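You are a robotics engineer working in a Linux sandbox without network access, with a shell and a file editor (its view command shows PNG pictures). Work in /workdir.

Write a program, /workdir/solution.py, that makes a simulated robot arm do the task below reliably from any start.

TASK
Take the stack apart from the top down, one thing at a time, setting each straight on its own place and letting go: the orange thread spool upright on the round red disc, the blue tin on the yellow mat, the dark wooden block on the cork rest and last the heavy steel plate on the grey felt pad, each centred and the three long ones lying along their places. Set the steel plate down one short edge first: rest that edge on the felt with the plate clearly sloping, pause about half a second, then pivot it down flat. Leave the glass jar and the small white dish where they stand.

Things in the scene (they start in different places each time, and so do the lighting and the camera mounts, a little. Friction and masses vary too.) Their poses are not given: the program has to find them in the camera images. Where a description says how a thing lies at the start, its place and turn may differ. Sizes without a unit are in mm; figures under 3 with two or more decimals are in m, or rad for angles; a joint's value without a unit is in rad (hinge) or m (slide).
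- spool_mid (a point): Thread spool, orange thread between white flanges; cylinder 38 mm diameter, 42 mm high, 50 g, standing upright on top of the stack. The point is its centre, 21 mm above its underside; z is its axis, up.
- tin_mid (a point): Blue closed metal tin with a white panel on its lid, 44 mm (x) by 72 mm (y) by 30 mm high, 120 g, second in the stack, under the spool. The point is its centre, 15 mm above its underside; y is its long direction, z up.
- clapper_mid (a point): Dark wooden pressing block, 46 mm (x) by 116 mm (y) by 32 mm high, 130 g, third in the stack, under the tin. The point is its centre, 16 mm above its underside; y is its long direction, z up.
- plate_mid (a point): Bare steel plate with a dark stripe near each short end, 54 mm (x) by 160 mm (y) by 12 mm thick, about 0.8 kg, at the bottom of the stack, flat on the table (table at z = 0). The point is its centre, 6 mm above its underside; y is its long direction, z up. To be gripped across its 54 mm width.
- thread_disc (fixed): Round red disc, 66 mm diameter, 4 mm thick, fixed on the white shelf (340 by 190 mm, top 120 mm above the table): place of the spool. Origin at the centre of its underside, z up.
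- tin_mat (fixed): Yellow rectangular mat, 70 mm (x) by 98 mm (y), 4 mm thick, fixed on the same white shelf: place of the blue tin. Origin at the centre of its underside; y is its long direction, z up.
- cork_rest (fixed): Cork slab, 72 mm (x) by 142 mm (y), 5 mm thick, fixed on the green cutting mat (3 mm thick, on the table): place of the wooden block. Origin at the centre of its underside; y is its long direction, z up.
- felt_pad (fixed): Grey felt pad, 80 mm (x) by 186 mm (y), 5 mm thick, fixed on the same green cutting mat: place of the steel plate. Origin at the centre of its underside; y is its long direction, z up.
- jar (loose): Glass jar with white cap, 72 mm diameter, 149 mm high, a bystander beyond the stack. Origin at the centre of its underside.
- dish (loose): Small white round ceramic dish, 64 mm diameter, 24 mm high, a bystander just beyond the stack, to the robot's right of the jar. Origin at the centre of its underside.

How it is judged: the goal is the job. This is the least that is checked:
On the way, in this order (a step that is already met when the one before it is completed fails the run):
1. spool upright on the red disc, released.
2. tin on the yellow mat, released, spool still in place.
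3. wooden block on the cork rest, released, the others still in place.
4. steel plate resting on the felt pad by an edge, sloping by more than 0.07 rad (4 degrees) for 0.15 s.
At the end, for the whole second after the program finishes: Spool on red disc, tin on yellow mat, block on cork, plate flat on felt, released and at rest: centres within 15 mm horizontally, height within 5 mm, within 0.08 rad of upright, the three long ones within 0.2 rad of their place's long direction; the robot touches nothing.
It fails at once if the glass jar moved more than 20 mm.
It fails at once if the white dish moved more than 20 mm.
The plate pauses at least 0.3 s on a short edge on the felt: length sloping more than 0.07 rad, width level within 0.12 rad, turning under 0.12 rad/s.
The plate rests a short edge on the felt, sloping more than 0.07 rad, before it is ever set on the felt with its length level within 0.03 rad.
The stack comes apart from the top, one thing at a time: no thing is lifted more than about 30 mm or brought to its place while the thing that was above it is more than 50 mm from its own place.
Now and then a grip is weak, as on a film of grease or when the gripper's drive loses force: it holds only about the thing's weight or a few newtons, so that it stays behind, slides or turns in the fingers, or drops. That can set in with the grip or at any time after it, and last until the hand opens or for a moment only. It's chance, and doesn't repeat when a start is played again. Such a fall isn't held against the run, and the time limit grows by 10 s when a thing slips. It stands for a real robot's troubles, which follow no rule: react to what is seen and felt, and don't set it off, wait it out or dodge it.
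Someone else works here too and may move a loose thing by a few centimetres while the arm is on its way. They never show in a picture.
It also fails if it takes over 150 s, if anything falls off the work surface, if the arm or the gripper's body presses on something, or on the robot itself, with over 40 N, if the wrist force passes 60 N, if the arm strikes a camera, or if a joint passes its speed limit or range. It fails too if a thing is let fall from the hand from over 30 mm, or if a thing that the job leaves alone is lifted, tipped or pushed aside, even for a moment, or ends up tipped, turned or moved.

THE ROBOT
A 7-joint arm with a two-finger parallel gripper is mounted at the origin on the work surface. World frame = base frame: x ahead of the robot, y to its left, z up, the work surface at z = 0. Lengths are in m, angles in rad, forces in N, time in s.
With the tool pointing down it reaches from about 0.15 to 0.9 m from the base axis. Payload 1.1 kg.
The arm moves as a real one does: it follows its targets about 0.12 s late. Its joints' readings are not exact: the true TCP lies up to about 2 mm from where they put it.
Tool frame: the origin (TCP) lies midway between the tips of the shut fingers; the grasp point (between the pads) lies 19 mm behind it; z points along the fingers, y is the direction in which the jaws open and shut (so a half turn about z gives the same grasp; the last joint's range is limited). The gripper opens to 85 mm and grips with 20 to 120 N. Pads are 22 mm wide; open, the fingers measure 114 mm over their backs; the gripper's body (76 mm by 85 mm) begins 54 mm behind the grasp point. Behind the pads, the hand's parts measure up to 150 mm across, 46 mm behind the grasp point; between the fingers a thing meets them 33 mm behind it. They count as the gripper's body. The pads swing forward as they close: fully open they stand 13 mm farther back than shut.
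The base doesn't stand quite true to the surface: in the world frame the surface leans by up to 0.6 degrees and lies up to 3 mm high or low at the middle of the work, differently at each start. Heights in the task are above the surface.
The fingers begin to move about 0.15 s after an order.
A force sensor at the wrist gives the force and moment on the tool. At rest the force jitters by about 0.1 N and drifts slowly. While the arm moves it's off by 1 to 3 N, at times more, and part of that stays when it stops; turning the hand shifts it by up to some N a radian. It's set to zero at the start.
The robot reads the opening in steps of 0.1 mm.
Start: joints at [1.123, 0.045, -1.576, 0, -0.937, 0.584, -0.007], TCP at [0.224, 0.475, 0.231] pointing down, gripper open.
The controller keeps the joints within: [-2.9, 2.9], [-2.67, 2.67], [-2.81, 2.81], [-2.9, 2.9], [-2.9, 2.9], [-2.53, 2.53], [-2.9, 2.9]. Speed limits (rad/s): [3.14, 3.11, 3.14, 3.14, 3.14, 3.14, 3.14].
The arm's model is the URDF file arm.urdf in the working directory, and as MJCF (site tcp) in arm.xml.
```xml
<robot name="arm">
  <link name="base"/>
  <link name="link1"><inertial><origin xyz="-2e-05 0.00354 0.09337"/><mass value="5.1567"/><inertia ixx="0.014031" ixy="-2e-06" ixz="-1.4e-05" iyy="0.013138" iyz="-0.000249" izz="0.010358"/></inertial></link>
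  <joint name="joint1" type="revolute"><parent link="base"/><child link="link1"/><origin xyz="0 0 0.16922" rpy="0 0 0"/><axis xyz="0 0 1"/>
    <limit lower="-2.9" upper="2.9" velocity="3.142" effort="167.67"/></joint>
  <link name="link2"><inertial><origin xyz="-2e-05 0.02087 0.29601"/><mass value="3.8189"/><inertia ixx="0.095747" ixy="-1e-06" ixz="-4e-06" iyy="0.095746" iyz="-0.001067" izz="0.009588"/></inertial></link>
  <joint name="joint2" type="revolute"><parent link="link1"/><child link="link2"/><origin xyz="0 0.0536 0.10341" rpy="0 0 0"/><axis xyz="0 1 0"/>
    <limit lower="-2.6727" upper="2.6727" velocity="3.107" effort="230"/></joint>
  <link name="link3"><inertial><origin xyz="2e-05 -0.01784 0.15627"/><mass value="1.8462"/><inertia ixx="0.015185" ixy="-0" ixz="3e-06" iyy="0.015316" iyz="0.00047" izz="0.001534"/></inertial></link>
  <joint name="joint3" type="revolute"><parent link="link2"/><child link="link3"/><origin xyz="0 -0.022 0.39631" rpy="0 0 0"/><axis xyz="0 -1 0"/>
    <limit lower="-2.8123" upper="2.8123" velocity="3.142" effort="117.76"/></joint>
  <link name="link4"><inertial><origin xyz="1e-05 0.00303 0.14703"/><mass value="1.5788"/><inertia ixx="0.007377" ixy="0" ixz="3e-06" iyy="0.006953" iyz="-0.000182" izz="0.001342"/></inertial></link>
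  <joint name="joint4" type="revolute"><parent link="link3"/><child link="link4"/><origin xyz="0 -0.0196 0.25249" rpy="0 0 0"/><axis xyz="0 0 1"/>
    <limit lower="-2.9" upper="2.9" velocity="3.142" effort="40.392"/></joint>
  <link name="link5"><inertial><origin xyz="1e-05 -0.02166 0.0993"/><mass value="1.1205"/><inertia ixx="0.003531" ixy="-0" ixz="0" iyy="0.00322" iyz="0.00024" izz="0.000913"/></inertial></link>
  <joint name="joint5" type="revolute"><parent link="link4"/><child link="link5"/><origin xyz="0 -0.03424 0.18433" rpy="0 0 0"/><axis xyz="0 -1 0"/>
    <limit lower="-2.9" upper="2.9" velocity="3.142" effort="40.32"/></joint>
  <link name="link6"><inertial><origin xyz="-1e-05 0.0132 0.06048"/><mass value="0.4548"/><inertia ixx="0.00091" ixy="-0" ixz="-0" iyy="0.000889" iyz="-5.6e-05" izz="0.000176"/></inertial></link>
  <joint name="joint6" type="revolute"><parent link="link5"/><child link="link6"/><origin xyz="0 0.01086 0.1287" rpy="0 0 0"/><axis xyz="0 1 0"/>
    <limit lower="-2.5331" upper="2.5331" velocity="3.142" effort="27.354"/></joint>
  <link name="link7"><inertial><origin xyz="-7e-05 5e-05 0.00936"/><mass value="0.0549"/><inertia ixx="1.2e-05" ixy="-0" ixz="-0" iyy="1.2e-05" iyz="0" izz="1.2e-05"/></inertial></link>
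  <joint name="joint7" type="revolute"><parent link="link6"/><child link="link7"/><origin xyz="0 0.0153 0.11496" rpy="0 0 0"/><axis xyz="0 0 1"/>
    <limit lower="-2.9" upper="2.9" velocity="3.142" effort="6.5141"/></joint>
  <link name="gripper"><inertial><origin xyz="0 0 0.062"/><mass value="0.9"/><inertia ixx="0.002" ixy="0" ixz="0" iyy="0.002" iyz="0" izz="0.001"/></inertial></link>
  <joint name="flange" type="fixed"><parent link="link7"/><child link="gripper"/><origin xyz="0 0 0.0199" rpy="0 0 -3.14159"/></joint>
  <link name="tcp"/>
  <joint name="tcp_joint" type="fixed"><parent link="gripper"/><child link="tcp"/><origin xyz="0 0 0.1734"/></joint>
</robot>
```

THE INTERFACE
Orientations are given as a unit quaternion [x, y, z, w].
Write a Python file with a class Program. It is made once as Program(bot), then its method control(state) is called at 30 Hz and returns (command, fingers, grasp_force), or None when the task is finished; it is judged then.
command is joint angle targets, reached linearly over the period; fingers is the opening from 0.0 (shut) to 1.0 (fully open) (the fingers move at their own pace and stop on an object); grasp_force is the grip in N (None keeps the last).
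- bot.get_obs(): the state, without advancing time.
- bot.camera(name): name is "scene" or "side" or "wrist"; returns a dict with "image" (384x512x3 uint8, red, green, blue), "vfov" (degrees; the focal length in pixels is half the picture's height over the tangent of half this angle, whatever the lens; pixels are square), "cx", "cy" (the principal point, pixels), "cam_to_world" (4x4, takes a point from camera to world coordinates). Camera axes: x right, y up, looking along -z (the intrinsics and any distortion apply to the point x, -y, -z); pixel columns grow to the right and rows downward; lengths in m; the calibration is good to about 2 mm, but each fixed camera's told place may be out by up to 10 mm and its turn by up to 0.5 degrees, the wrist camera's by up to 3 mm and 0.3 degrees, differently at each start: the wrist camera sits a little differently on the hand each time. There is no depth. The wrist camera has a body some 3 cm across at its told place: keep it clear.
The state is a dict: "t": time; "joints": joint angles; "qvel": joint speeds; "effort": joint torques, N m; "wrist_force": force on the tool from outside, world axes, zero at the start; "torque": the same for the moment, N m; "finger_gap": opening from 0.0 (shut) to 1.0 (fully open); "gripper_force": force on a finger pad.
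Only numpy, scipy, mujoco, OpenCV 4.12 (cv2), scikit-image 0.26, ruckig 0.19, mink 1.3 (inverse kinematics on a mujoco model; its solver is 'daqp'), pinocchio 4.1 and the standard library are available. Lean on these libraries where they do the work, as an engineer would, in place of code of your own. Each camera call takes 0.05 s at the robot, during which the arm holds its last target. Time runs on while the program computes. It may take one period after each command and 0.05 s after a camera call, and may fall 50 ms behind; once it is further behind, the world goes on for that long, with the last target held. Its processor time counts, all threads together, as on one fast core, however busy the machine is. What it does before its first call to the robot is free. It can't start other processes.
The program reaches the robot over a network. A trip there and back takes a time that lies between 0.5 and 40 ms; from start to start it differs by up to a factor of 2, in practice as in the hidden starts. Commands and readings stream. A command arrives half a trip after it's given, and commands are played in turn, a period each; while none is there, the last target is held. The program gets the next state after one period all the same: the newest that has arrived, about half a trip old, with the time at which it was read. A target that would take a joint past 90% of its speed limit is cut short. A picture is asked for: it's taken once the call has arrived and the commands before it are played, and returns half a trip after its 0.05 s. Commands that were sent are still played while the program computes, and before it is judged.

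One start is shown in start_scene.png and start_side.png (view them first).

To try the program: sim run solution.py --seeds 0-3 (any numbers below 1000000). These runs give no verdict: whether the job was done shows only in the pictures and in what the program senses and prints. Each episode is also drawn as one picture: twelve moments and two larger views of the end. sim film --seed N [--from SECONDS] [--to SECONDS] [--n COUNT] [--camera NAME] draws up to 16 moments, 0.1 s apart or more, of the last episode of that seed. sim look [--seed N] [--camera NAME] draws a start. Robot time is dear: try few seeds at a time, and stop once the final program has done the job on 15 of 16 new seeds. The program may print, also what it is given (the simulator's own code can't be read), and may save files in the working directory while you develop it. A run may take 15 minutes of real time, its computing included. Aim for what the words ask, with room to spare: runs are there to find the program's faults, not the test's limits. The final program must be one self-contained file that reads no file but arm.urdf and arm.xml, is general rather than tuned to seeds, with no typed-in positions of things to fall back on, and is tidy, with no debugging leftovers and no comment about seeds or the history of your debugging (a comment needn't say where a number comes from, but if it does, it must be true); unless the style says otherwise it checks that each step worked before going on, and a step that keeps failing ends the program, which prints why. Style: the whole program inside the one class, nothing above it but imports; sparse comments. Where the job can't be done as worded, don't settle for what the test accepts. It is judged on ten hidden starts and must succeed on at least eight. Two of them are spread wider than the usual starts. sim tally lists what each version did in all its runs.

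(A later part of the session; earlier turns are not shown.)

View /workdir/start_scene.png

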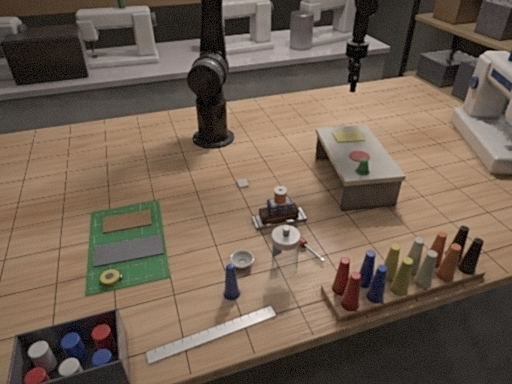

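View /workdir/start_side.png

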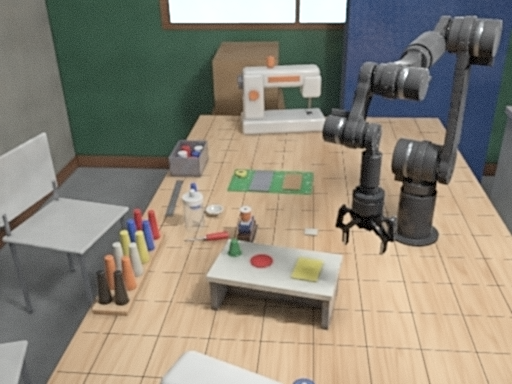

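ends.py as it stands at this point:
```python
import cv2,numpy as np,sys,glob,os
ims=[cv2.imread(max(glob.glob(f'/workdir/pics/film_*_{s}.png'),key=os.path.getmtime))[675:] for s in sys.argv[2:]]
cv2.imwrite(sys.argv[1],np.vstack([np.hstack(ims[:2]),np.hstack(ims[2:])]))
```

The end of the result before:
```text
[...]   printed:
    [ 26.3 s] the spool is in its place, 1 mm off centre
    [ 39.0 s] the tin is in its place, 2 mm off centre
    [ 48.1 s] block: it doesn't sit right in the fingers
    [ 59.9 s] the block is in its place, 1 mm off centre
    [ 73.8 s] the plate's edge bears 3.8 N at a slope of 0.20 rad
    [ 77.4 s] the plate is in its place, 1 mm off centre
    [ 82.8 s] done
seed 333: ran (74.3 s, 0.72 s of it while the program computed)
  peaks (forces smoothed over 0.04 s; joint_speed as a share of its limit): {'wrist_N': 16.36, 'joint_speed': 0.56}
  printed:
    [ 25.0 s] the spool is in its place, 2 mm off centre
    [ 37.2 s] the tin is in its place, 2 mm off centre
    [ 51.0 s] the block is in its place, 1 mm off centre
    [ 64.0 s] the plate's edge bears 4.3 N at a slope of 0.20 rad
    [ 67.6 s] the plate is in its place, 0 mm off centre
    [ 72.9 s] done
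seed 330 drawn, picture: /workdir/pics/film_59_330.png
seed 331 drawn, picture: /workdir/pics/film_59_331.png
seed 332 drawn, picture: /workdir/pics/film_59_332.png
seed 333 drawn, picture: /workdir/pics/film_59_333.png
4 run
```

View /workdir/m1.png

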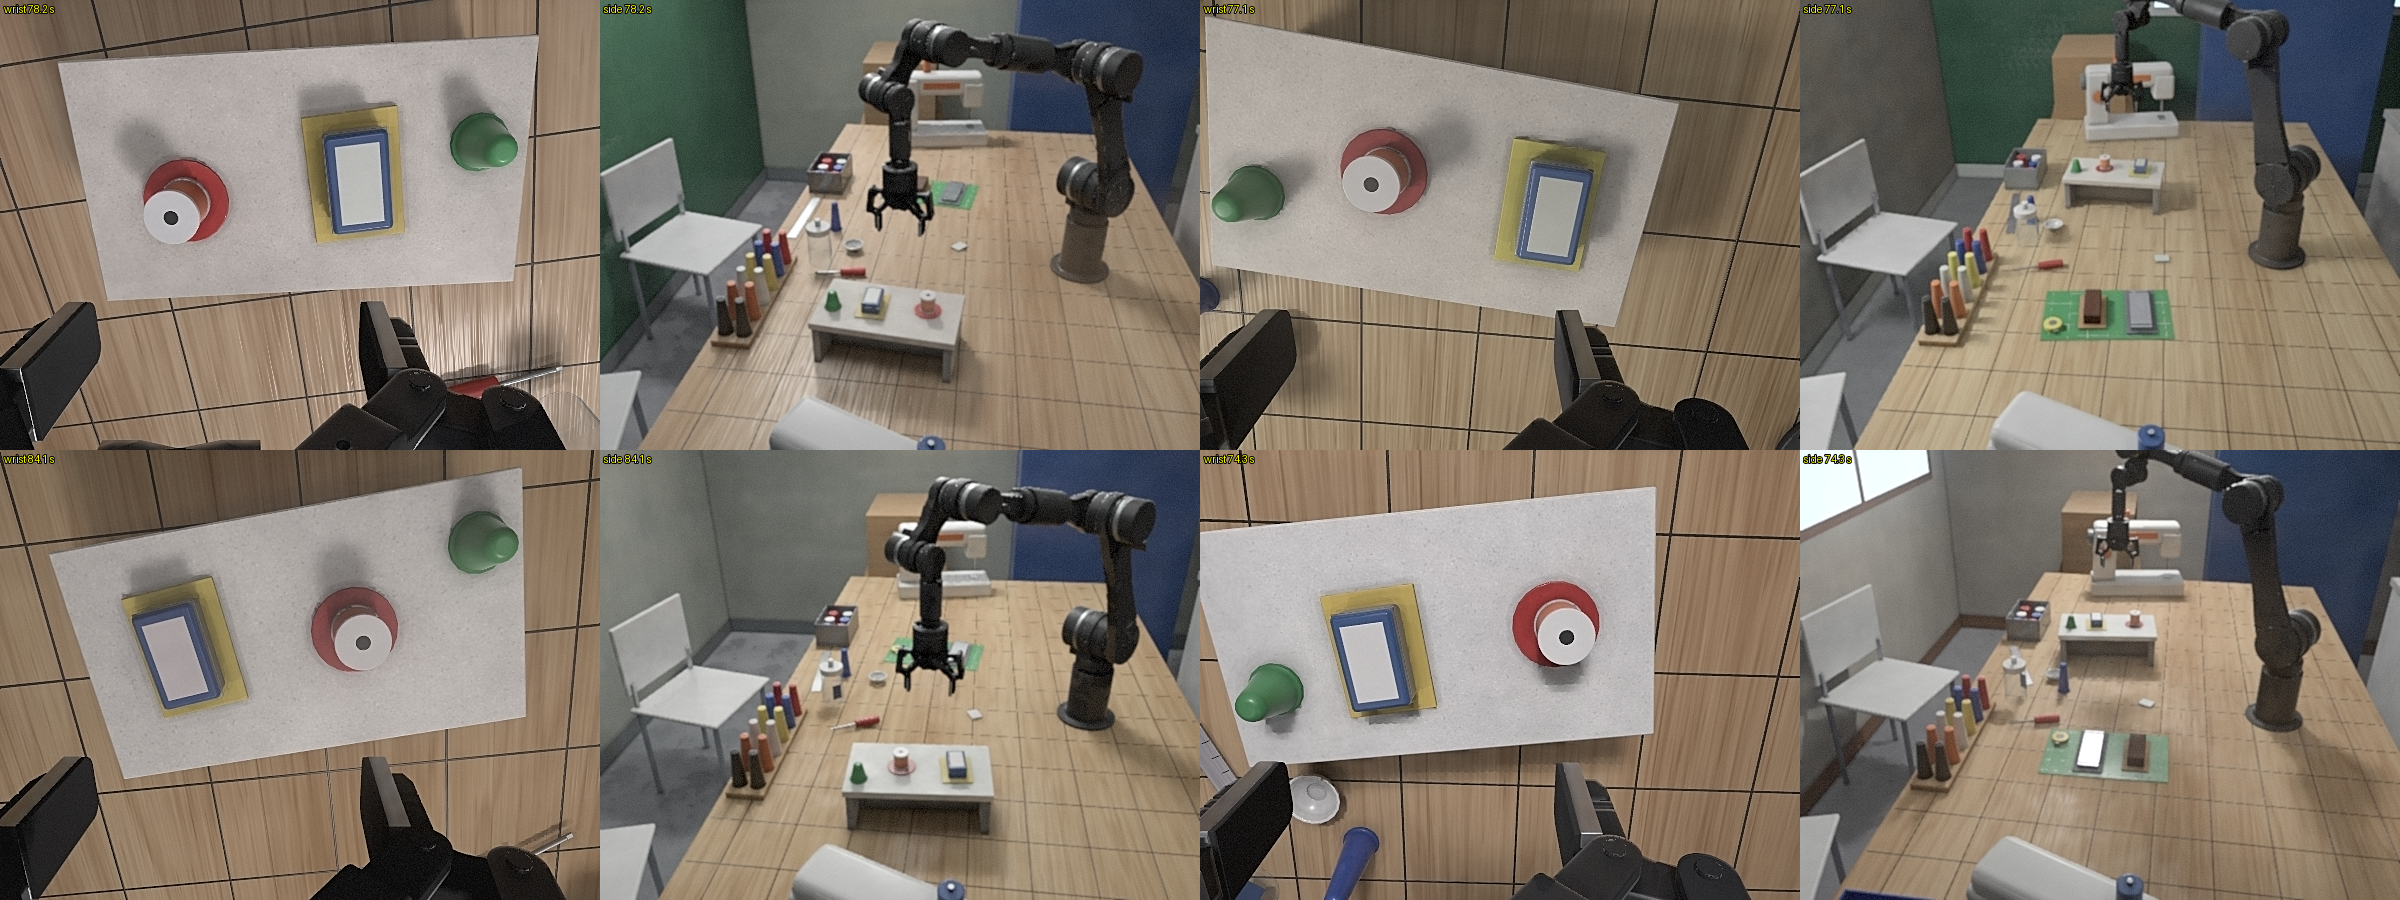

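```bash
cd /workdir && sim run solution.py --seeds 334-337; python ends.py m1.png 334 335 336 337
```

View /workdir/m1.png

```text
seed 334: ran (75.13 s, 0.72 s of it while the program computed)
  peaks (forces smoothed over 0.04 s; joint_speed as a share of its limit): {'wrist_N': 13.8, 'joint_speed': 0.52}
  printed:
    [ 24.7 s] the spool is in its place, 1 mm off centre
    [ 36.9 s] the tin is in its place, 2 mm off centre
    [ 50.7 s] the block is in its place, 1 mm off centre
    [ 64.8 s] the plate's edge bears 3.8 N at a slope of 0.20 rad
    [ 68.4 s] the plate is in its place, 1 mm off centre
    [ 73.8 s] done
seed 335: ran (81.24 s, 0.68 s of it while the program computed)
  peaks (forces smoothed over 0.04 s; joint_speed as a share of its limit): {'wrist_N': 15.37, 'joint_speed': 0.47}
  printed:
    [ 19.2 s] spool: it doesn't sit right in the fingers
    [ 31.1 s] the spool is in its place, 1 mm off centre
    [ 43.2 s] the tin is in its place, 1 mm off centre
    [ 57.9 s] the block is in its place, 1 mm off centre
    [ 70.9 s] the plate's edge bears 3.9 N at a slope of 0.20 rad
    [ 74.5 s] the plate is in its place, 3 mm off centre
    [ 79.9 s] done
seed 336: ran (75.46 s, 0.73 s of it while the program computed)
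  peaks (forces smoothed over 0.04 s; joint_speed as a share of its limit): {'wrist_N': 10.39, 'joint_speed': 0.55}
  printed:
    [ 25.0 s] the spool is in its place, 1 mm off centre
    [ 36.6 s] the tin is in its place, 3 mm off centre
    [ 51.2 s] the block is in its place, 1 mm off centre
    [ 65.1 s] the plate's edge bears 3.9 N at a slope of 0.20 rad
    [ 68.7 s] the plate is in its place, 1 mm off centre
    [ 74.1 s] done
seed 337: ran (76.11 s, 0.71 s of it while the program computed)
  peaks (forces smoothed over 0.04 s; joint_speed as a share of its limit): {'wrist_N': 15.46, 'joint_speed': 0.51}
  printed:
    [ 25.4 s] the spool is in its place, 0 mm off centre
    [ 38.2 s] the tin is in its place, 2 mm off centre
    [ 52.7 s] the block is in its place, 2 mm off centre
    [ 65.8 s] the plate's edge bears 3.9 N at a slope of 0.20 rad
    [ 69.4 s] the plate is in its place, 0 mm off centre
    [ 74.8 s] done
seed 334 drawn, picture: /workdir/pics/film_63_334.png
seed 335 drawn, picture: /workdir/pics/film_63_335.png
seed 336 drawn, picture: /workdir/pics/film_63_336.png
seed 337 drawn, picture: /workdir/pics/film_63_337.png
4 run
```

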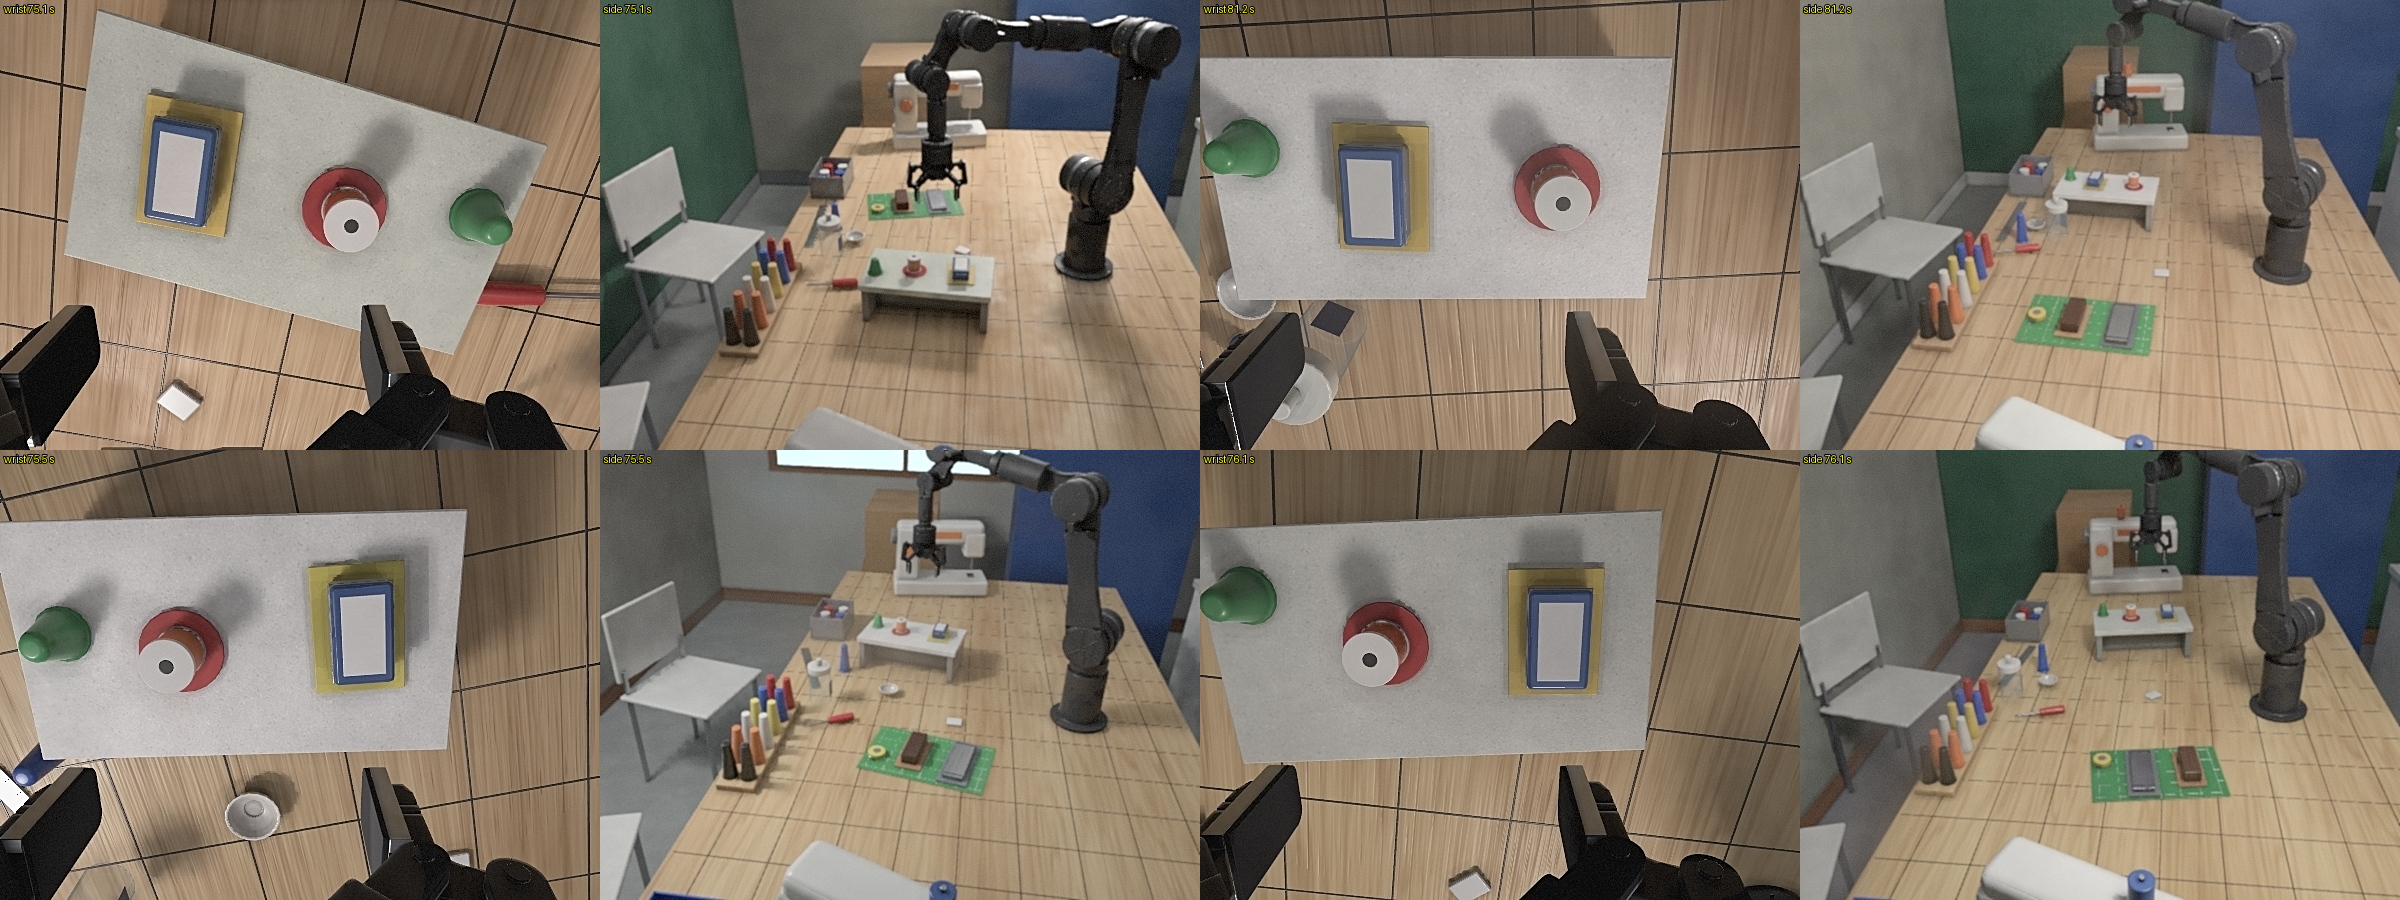

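```bash
cd /workdir && sim run solution.py --seeds 338-341; python ends.py m1.png 338 339 340 341
```

View /workdir/m1.png

```text
seed 338: ran (72.22 s, 0.64 s of it while the program computed)
  peaks (forces smoothed over 0.04 s; joint_speed as a share of its limit): {'wrist_N': 14.51, 'joint_speed': 0.51}
  printed:
    [ 24.4 s] the spool is in its place, 1 mm off centre
    [ 35.3 s] the tin is in its place, 2 mm off centre
    [ 49.1 s] the block is in its place, 1 mm off centre
    [ 61.9 s] the plate's edge bears 3.9 N at a slope of 0.20 rad
    [ 65.5 s] the plate is in its place, 1 mm off centre
    [ 70.9 s] done
seed 339: ran (75.37 s, 0.69 s of it while the program computed)
  peaks (forces smoothed over 0.04 s; joint_speed as a share of its limit): {'wrist_N': 27.74, 'joint_speed': 0.49}
  printed:
    [ 24.7 s] the spool is in its place, 0 mm off centre
    [ 36.6 s] the tin is in its place, 1 mm off centre
    [ 50.2 s] the block is in its place, 1 mm off centre
    [ 65.0 s] the plate's edge bears 3.7 N at a slope of 0.20 rad
    [ 68.6 s] the plate is in its place, 3 mm off centre
    [ 74.0 s] done
seed 340: ran (79.33 s, 0.74 s of it while the program computed)
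  peaks (forces smoothed over 0.04 s; joint_speed as a share of its limit): {'wrist_N': 15.14, 'joint_speed': 0.6}
  printed:
    [ 26.7 s] the spool is in its place, 1 mm off centre
    [ 41.2 s] the tin is in its place, 2 mm off centre
    [ 56.0 s] the block is in its place, 1 mm off centre
    [ 68.9 s] the plate's edge bears 3.9 N at a slope of 0.20 rad
    [ 72.5 s] the plate is in its place, 0 mm off centre
    [ 77.9 s] done
seed 341: ran (76.28 s, 0.7 s of it while the program computed)
  peaks (forces smoothed over 0.04 s; joint_speed as a share of its limit): {'wrist_N': 15.47, 'joint_speed': 0.61}
  printed:
    [ 24.9 s] the spool is in its place, 1 mm off centre
    [ 37.0 s] the tin is in its place, 2 mm off centre
    [ 50.6 s] the block is in its place, 0 mm off centre
    [ 65.9 s] the plate's edge bears 3.9 N at a slope of 0.20 rad
    [ 69.5 s] the plate is in its place, 2 mm off centre
    [ 74.9 s] done
seed 338 drawn, picture: /workdir/pics/film_67_338.png
seed 339 drawn, picture: /workdir/pics/film_67_339.png
seed 340 drawn, picture: /workdir/pics/film_67_340.png
seed 341 drawn, picture: /workdir/pics/film_67_341.png
4 run
```

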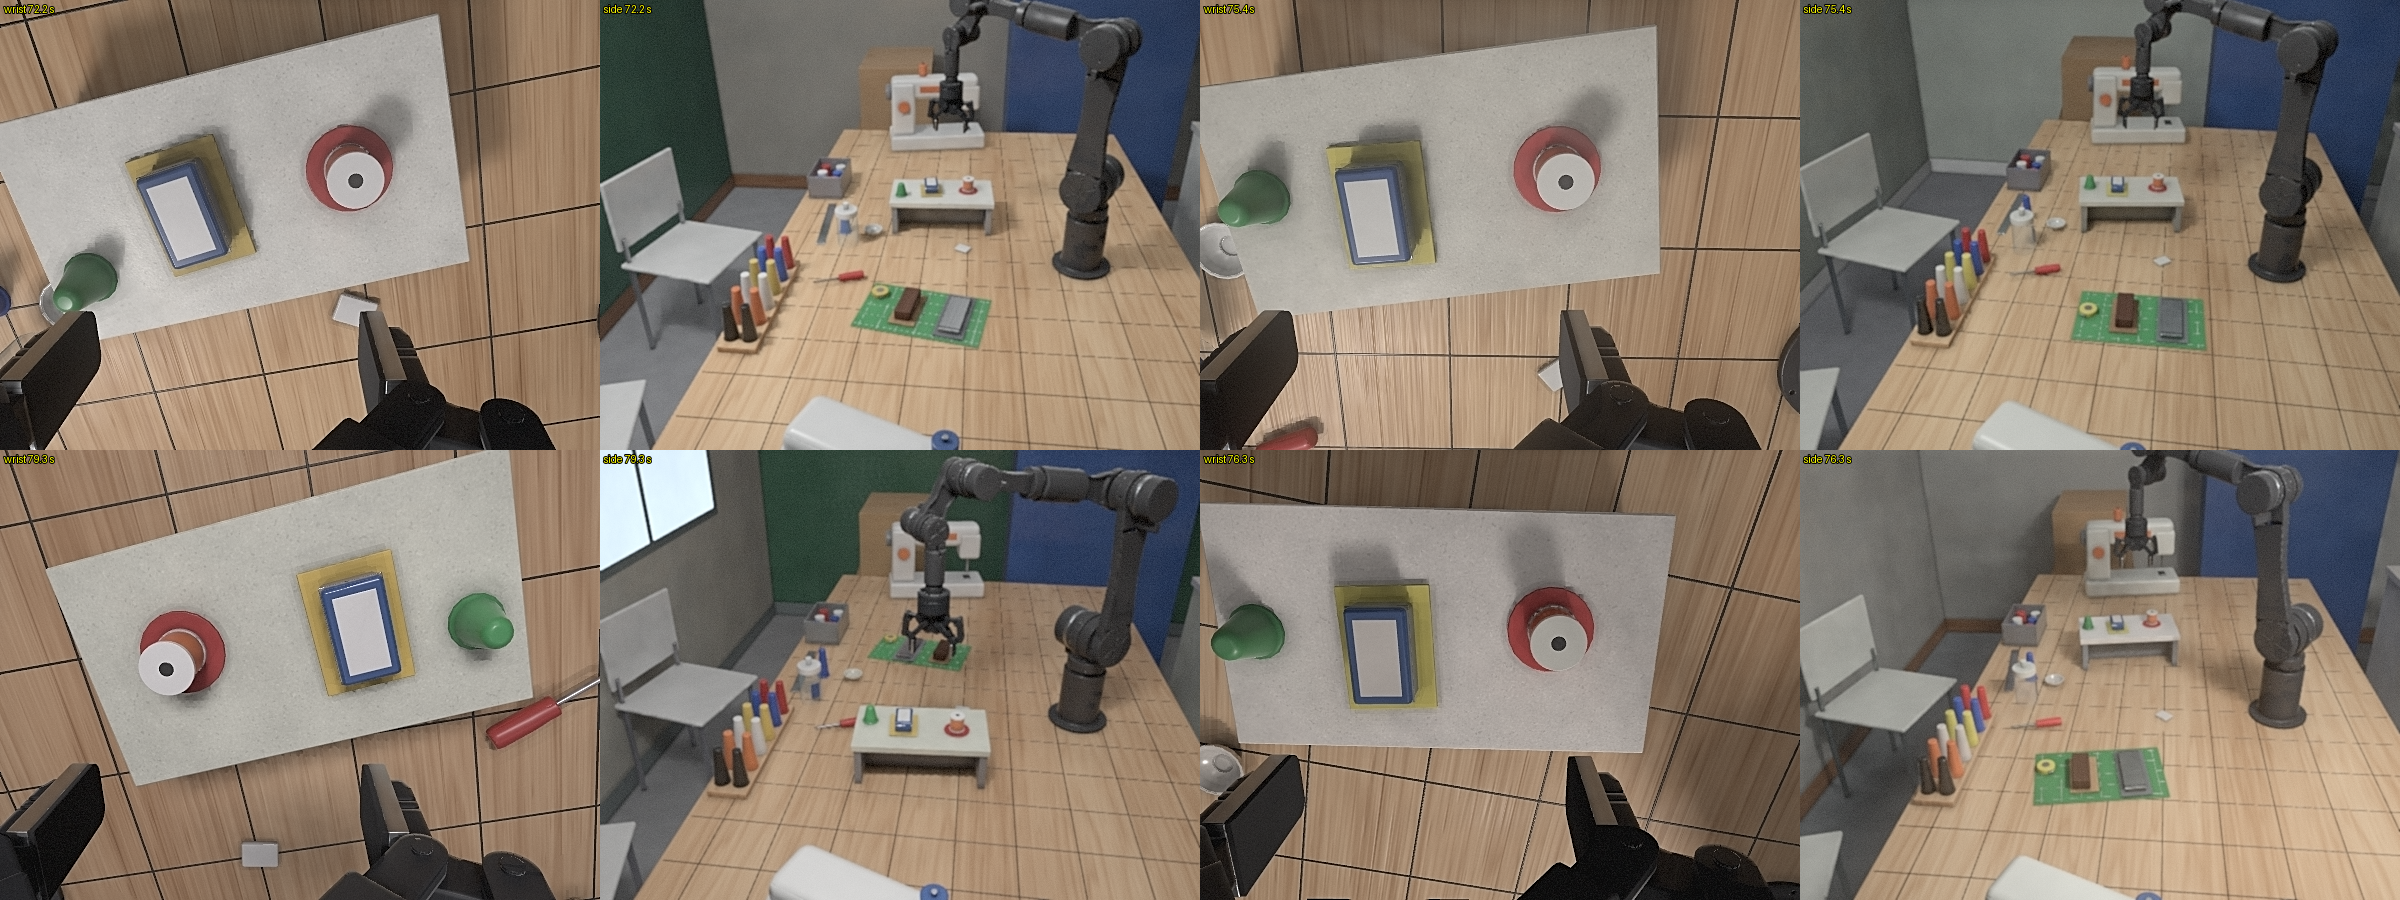

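```bash
cd /workdir && sim run solution.py --seeds 342-345; python ends.py m1.png 342 343 344 345; sim tally | tail -9
```

View /workdir/m1.png

```text
seed 342: ran (75.34 s, 0.68 s of it while the program computed)
  peaks (forces smoothed over 0.04 s; joint_speed as a share of its limit): {'wrist_N': 16.9, 'joint_speed': 0.47}
  printed:
    [ 24.5 s] the spool is in its place, 0 mm off centre
    [ 35.9 s] the tin is in its place, 2 mm off centre
    [ 49.0 s] the block is in its place, 1 mm off centre
    [ 62.8 s] the plate's edge bears 4.0 N at a slope of 0.20 rad
    [ 66.4 s] the plate is in its place, 1 mm off centre
    [ 73.9 s] done
seed 343: ran (82.33 s, 0.72 s of it while the program computed)
  peaks (forces smoothed over 0.04 s; joint_speed as a share of its limit): {'wrist_N': 15.41, 'joint_speed': 0.45}
  printed:
    [ 26.2 s] the spool is in its place, 3 mm off centre
    [ 32.2 s] tin: it doesn't sit right in the fingers
    [ 45.0 s] the tin is in its place, 3 mm off centre
    [ 59.5 s] the block is in its place, 1 mm off centre
    [ 72.0 s] the plate's edge bears 3.7 N at a slope of 0.20 rad
    [ 75.6 s] the plate is in its place, 1 mm off centre
    [ 81.0 s] done
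seed 344: ran (78.85 s, 0.81 s of it while the program computed)
  peaks (forces smoothed over 0.04 s; joint_speed as a share of its limit): {'wrist_N': 15.92, 'joint_speed': 0.44}
  printed:
    [ 26.3 s] the spool is in its place, 1 mm off centre
    [ 40.0 s] the tin is in its place, 1 mm off centre
    [ 55.4 s] the block is in its place, 1 mm off centre
    [ 68.5 s] the plate's edge bears 3.9 N at a slope of 0.20 rad
    [ 72.1 s] the plate is in its place, 1 mm off centre
    [ 77.5 s] done
seed 345: ran (76.98 s, 0.63 s of it while the program computed)
  peaks (forces smoothed over 0.04 s; joint_speed as a share of its limit): {'wrist_N': 10.34, 'joint_speed': 0.49}
  printed:
    [ 25.2 s] the spool is in its place, 0 mm off centre
    [ 36.5 s] the tin is in its place, 2 mm off centre
    [ 52.1 s] the block is in its place, 1 mm off centre
    [ 66.6 s] the plate's edge bears 3.6 N at a slope of 0.20 rad
    [ 70.2 s] the plate is in its place, 0 mm off centre
    [ 75.6 s] done
seed 342 drawn, picture: /workdir/pics/film_71_342.png
seed 343 drawn, picture: /workdir/pics/film_71_343.png
seed 344 drawn, picture: /workdir/pics/film_71_344.png
seed 345 drawn, picture: /workdir/pics/film_71_345.png
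4 run
version 11, devinj2.py: 1 runs, on seeds 16; peak wrist force 11 N, highest fall 57 mm, largest shift of a thing to be left alone 0 mm
version 12, devinj2.py: 1 runs, on seeds 15; peak wrist force 10 N, highest fall 62 mm, largest shift of a thing to be left alone 0 mm
version 13, devinj2.py: 1 runs, on seeds 16; peak wrist force 15 N, highest fall 57 mm, largest shift of a thing to be left alone 0 mm
version 14, devinj3.py: 1 runs, on seeds 17; peak wrist force 14 N, highest fall 0 mm, largest shift of a thing to be left alone 0 mm
version 15, devinj2.py: 1 runs, on seeds 15; peak wrist force 10 N, highest fall 41 mm, largest shift of a thing to be left alone 0 mm
version 16, solution.py: 4 runs, on seeds 300-303; peak wrist force 18 N, highest fall 24 mm, largest shift of a thing to be left alone 0 mm
version 17, solution.py: 12 runs, on seeds 310-321; peak wrist force 25 N, highest fall 0 mm, largest shift of a thing to be left alone 0 mm
version 18, dev.py: 2 runs, on seeds 319,321; peak wrist force 25 N, highest fall 0 mm, largest shift of a thing to be left alone 0 mm
version 19, solution.py as it stands: 16 runs, on seeds 330-345; peak wrist force 28 N, highest fall 0 mm, largest shift of a thing to be left alone 0 mm
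```

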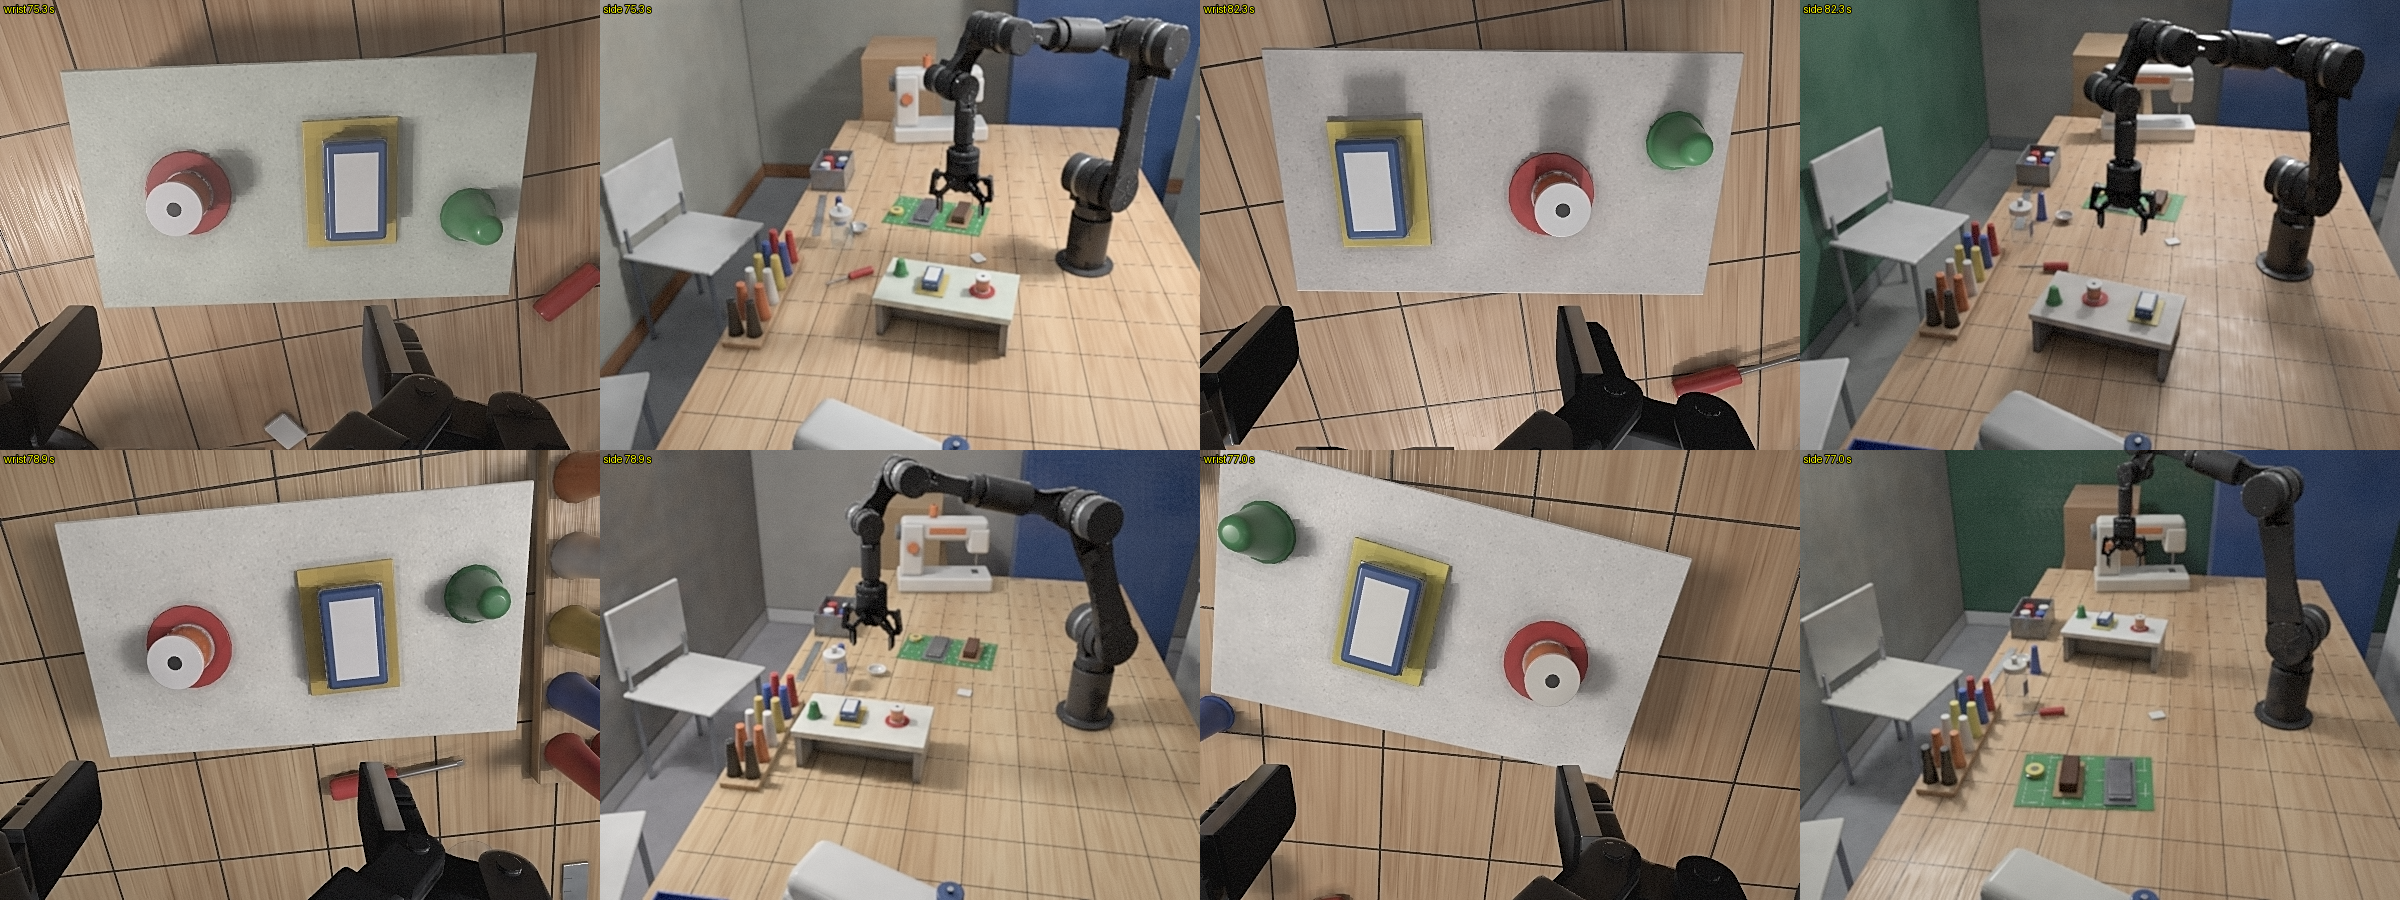

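```bash
cd /workdir && for a in "330 72.6" "332 78.6" "343 76.8"; do set -- $a; sim film --seed $1 --from $2 --to $(python -c "print($2+.3)") --n 2 --camera wrist; done; sim film --seed 302 --from 73.6 --to 77.4 --n 16 --camera side;  sim film --seed 301 --from 57.8 --to 60.8 --n 16 --camera wrist; sim film --seed 302 --from 73.6 --to 77.4 --n 16 --camera wrist
```

```text
picture: /workdir/pics/part_5_330.png
picture: /workdir/pics/part_6_332.png
picture: /workdir/pics/part_7_343.png
picture: /workdir/pics/part_8_302.png
picture: /workdir/pics/part_9_301.png
picture: /workdir/pics/part_10_302.png
```

```bash
cd /workdir && python -c "
import cv2,numpy as np
ims=[cv2.imread(f'pics/part_{n}.png') for n in ('5_330','6_332','7_343')]
cv2.imwrite('m1.png',np.vstack(ims))"
```

View /workdir/m1.png

View /workdir/pics/part_9_301.png

View /workdir/pics/part_10_302.png

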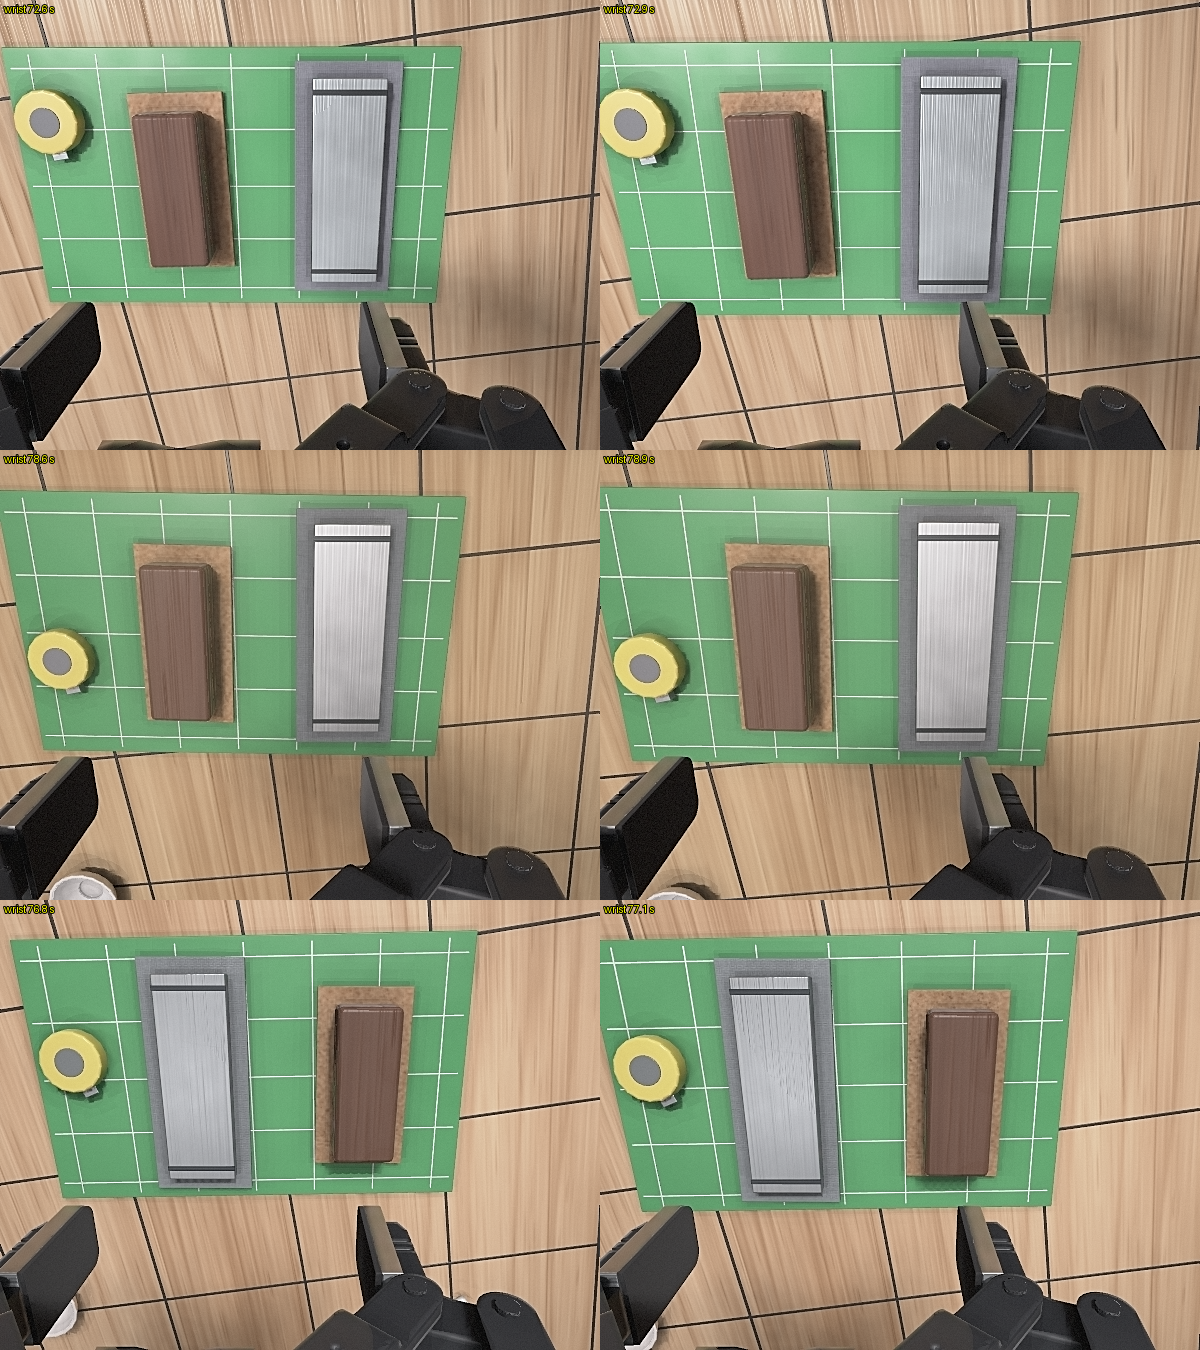

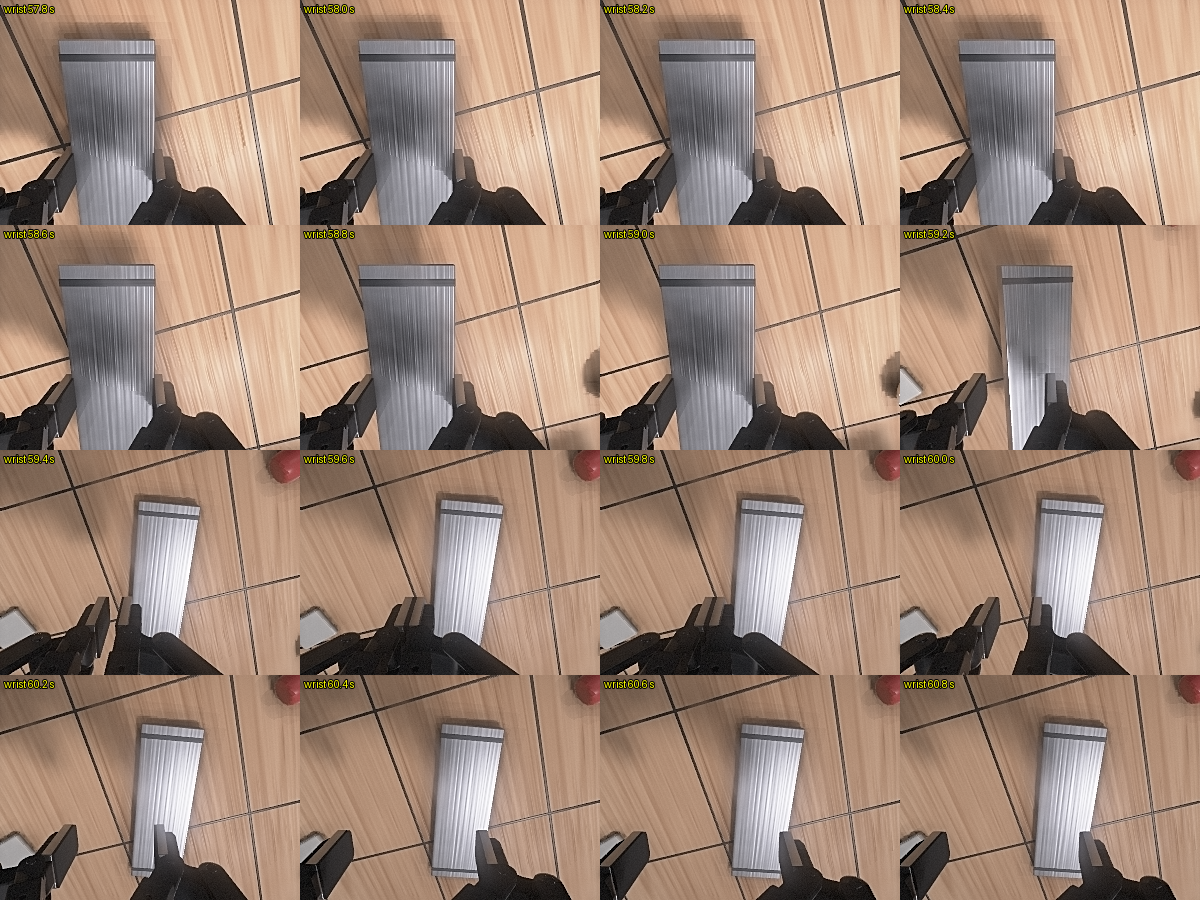

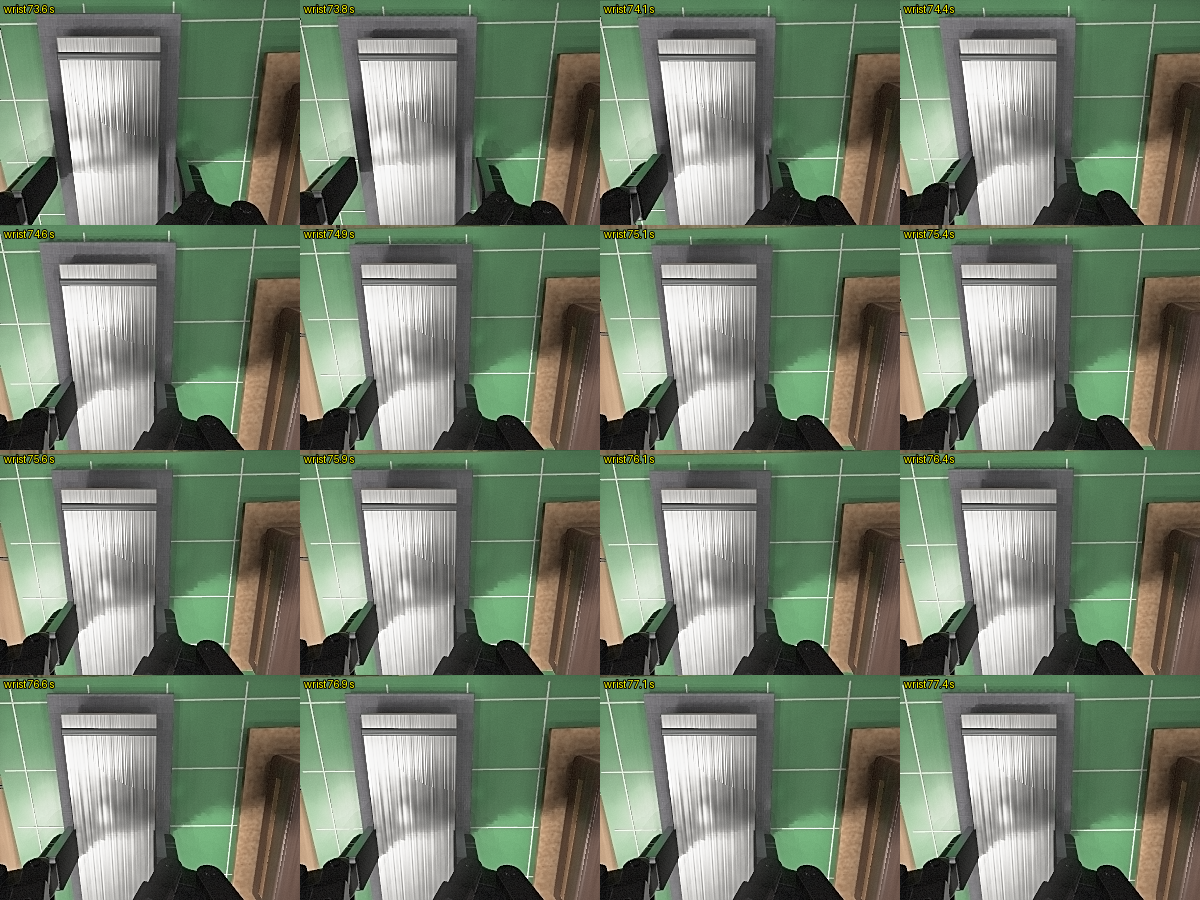

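```bash
cd /workdir && md5sum solution.py && grep -n -i -E "seed|debug|dbg|pickle|imwrite|open\(" solution.py; grep -n -E "^[a-z]" solution.py
```

```text
83269f0948f4cdbacf7f9a0da98bc273  solution.py
1:import itertools
2:from collections import deque
3:from types import SimpleNamespace
5:import cv2
6:import mink
7:import mujoco
8:import numpy as np
9:import ruckig
10:from scipy.spatial.transform import Rotation
13:class Program:
```

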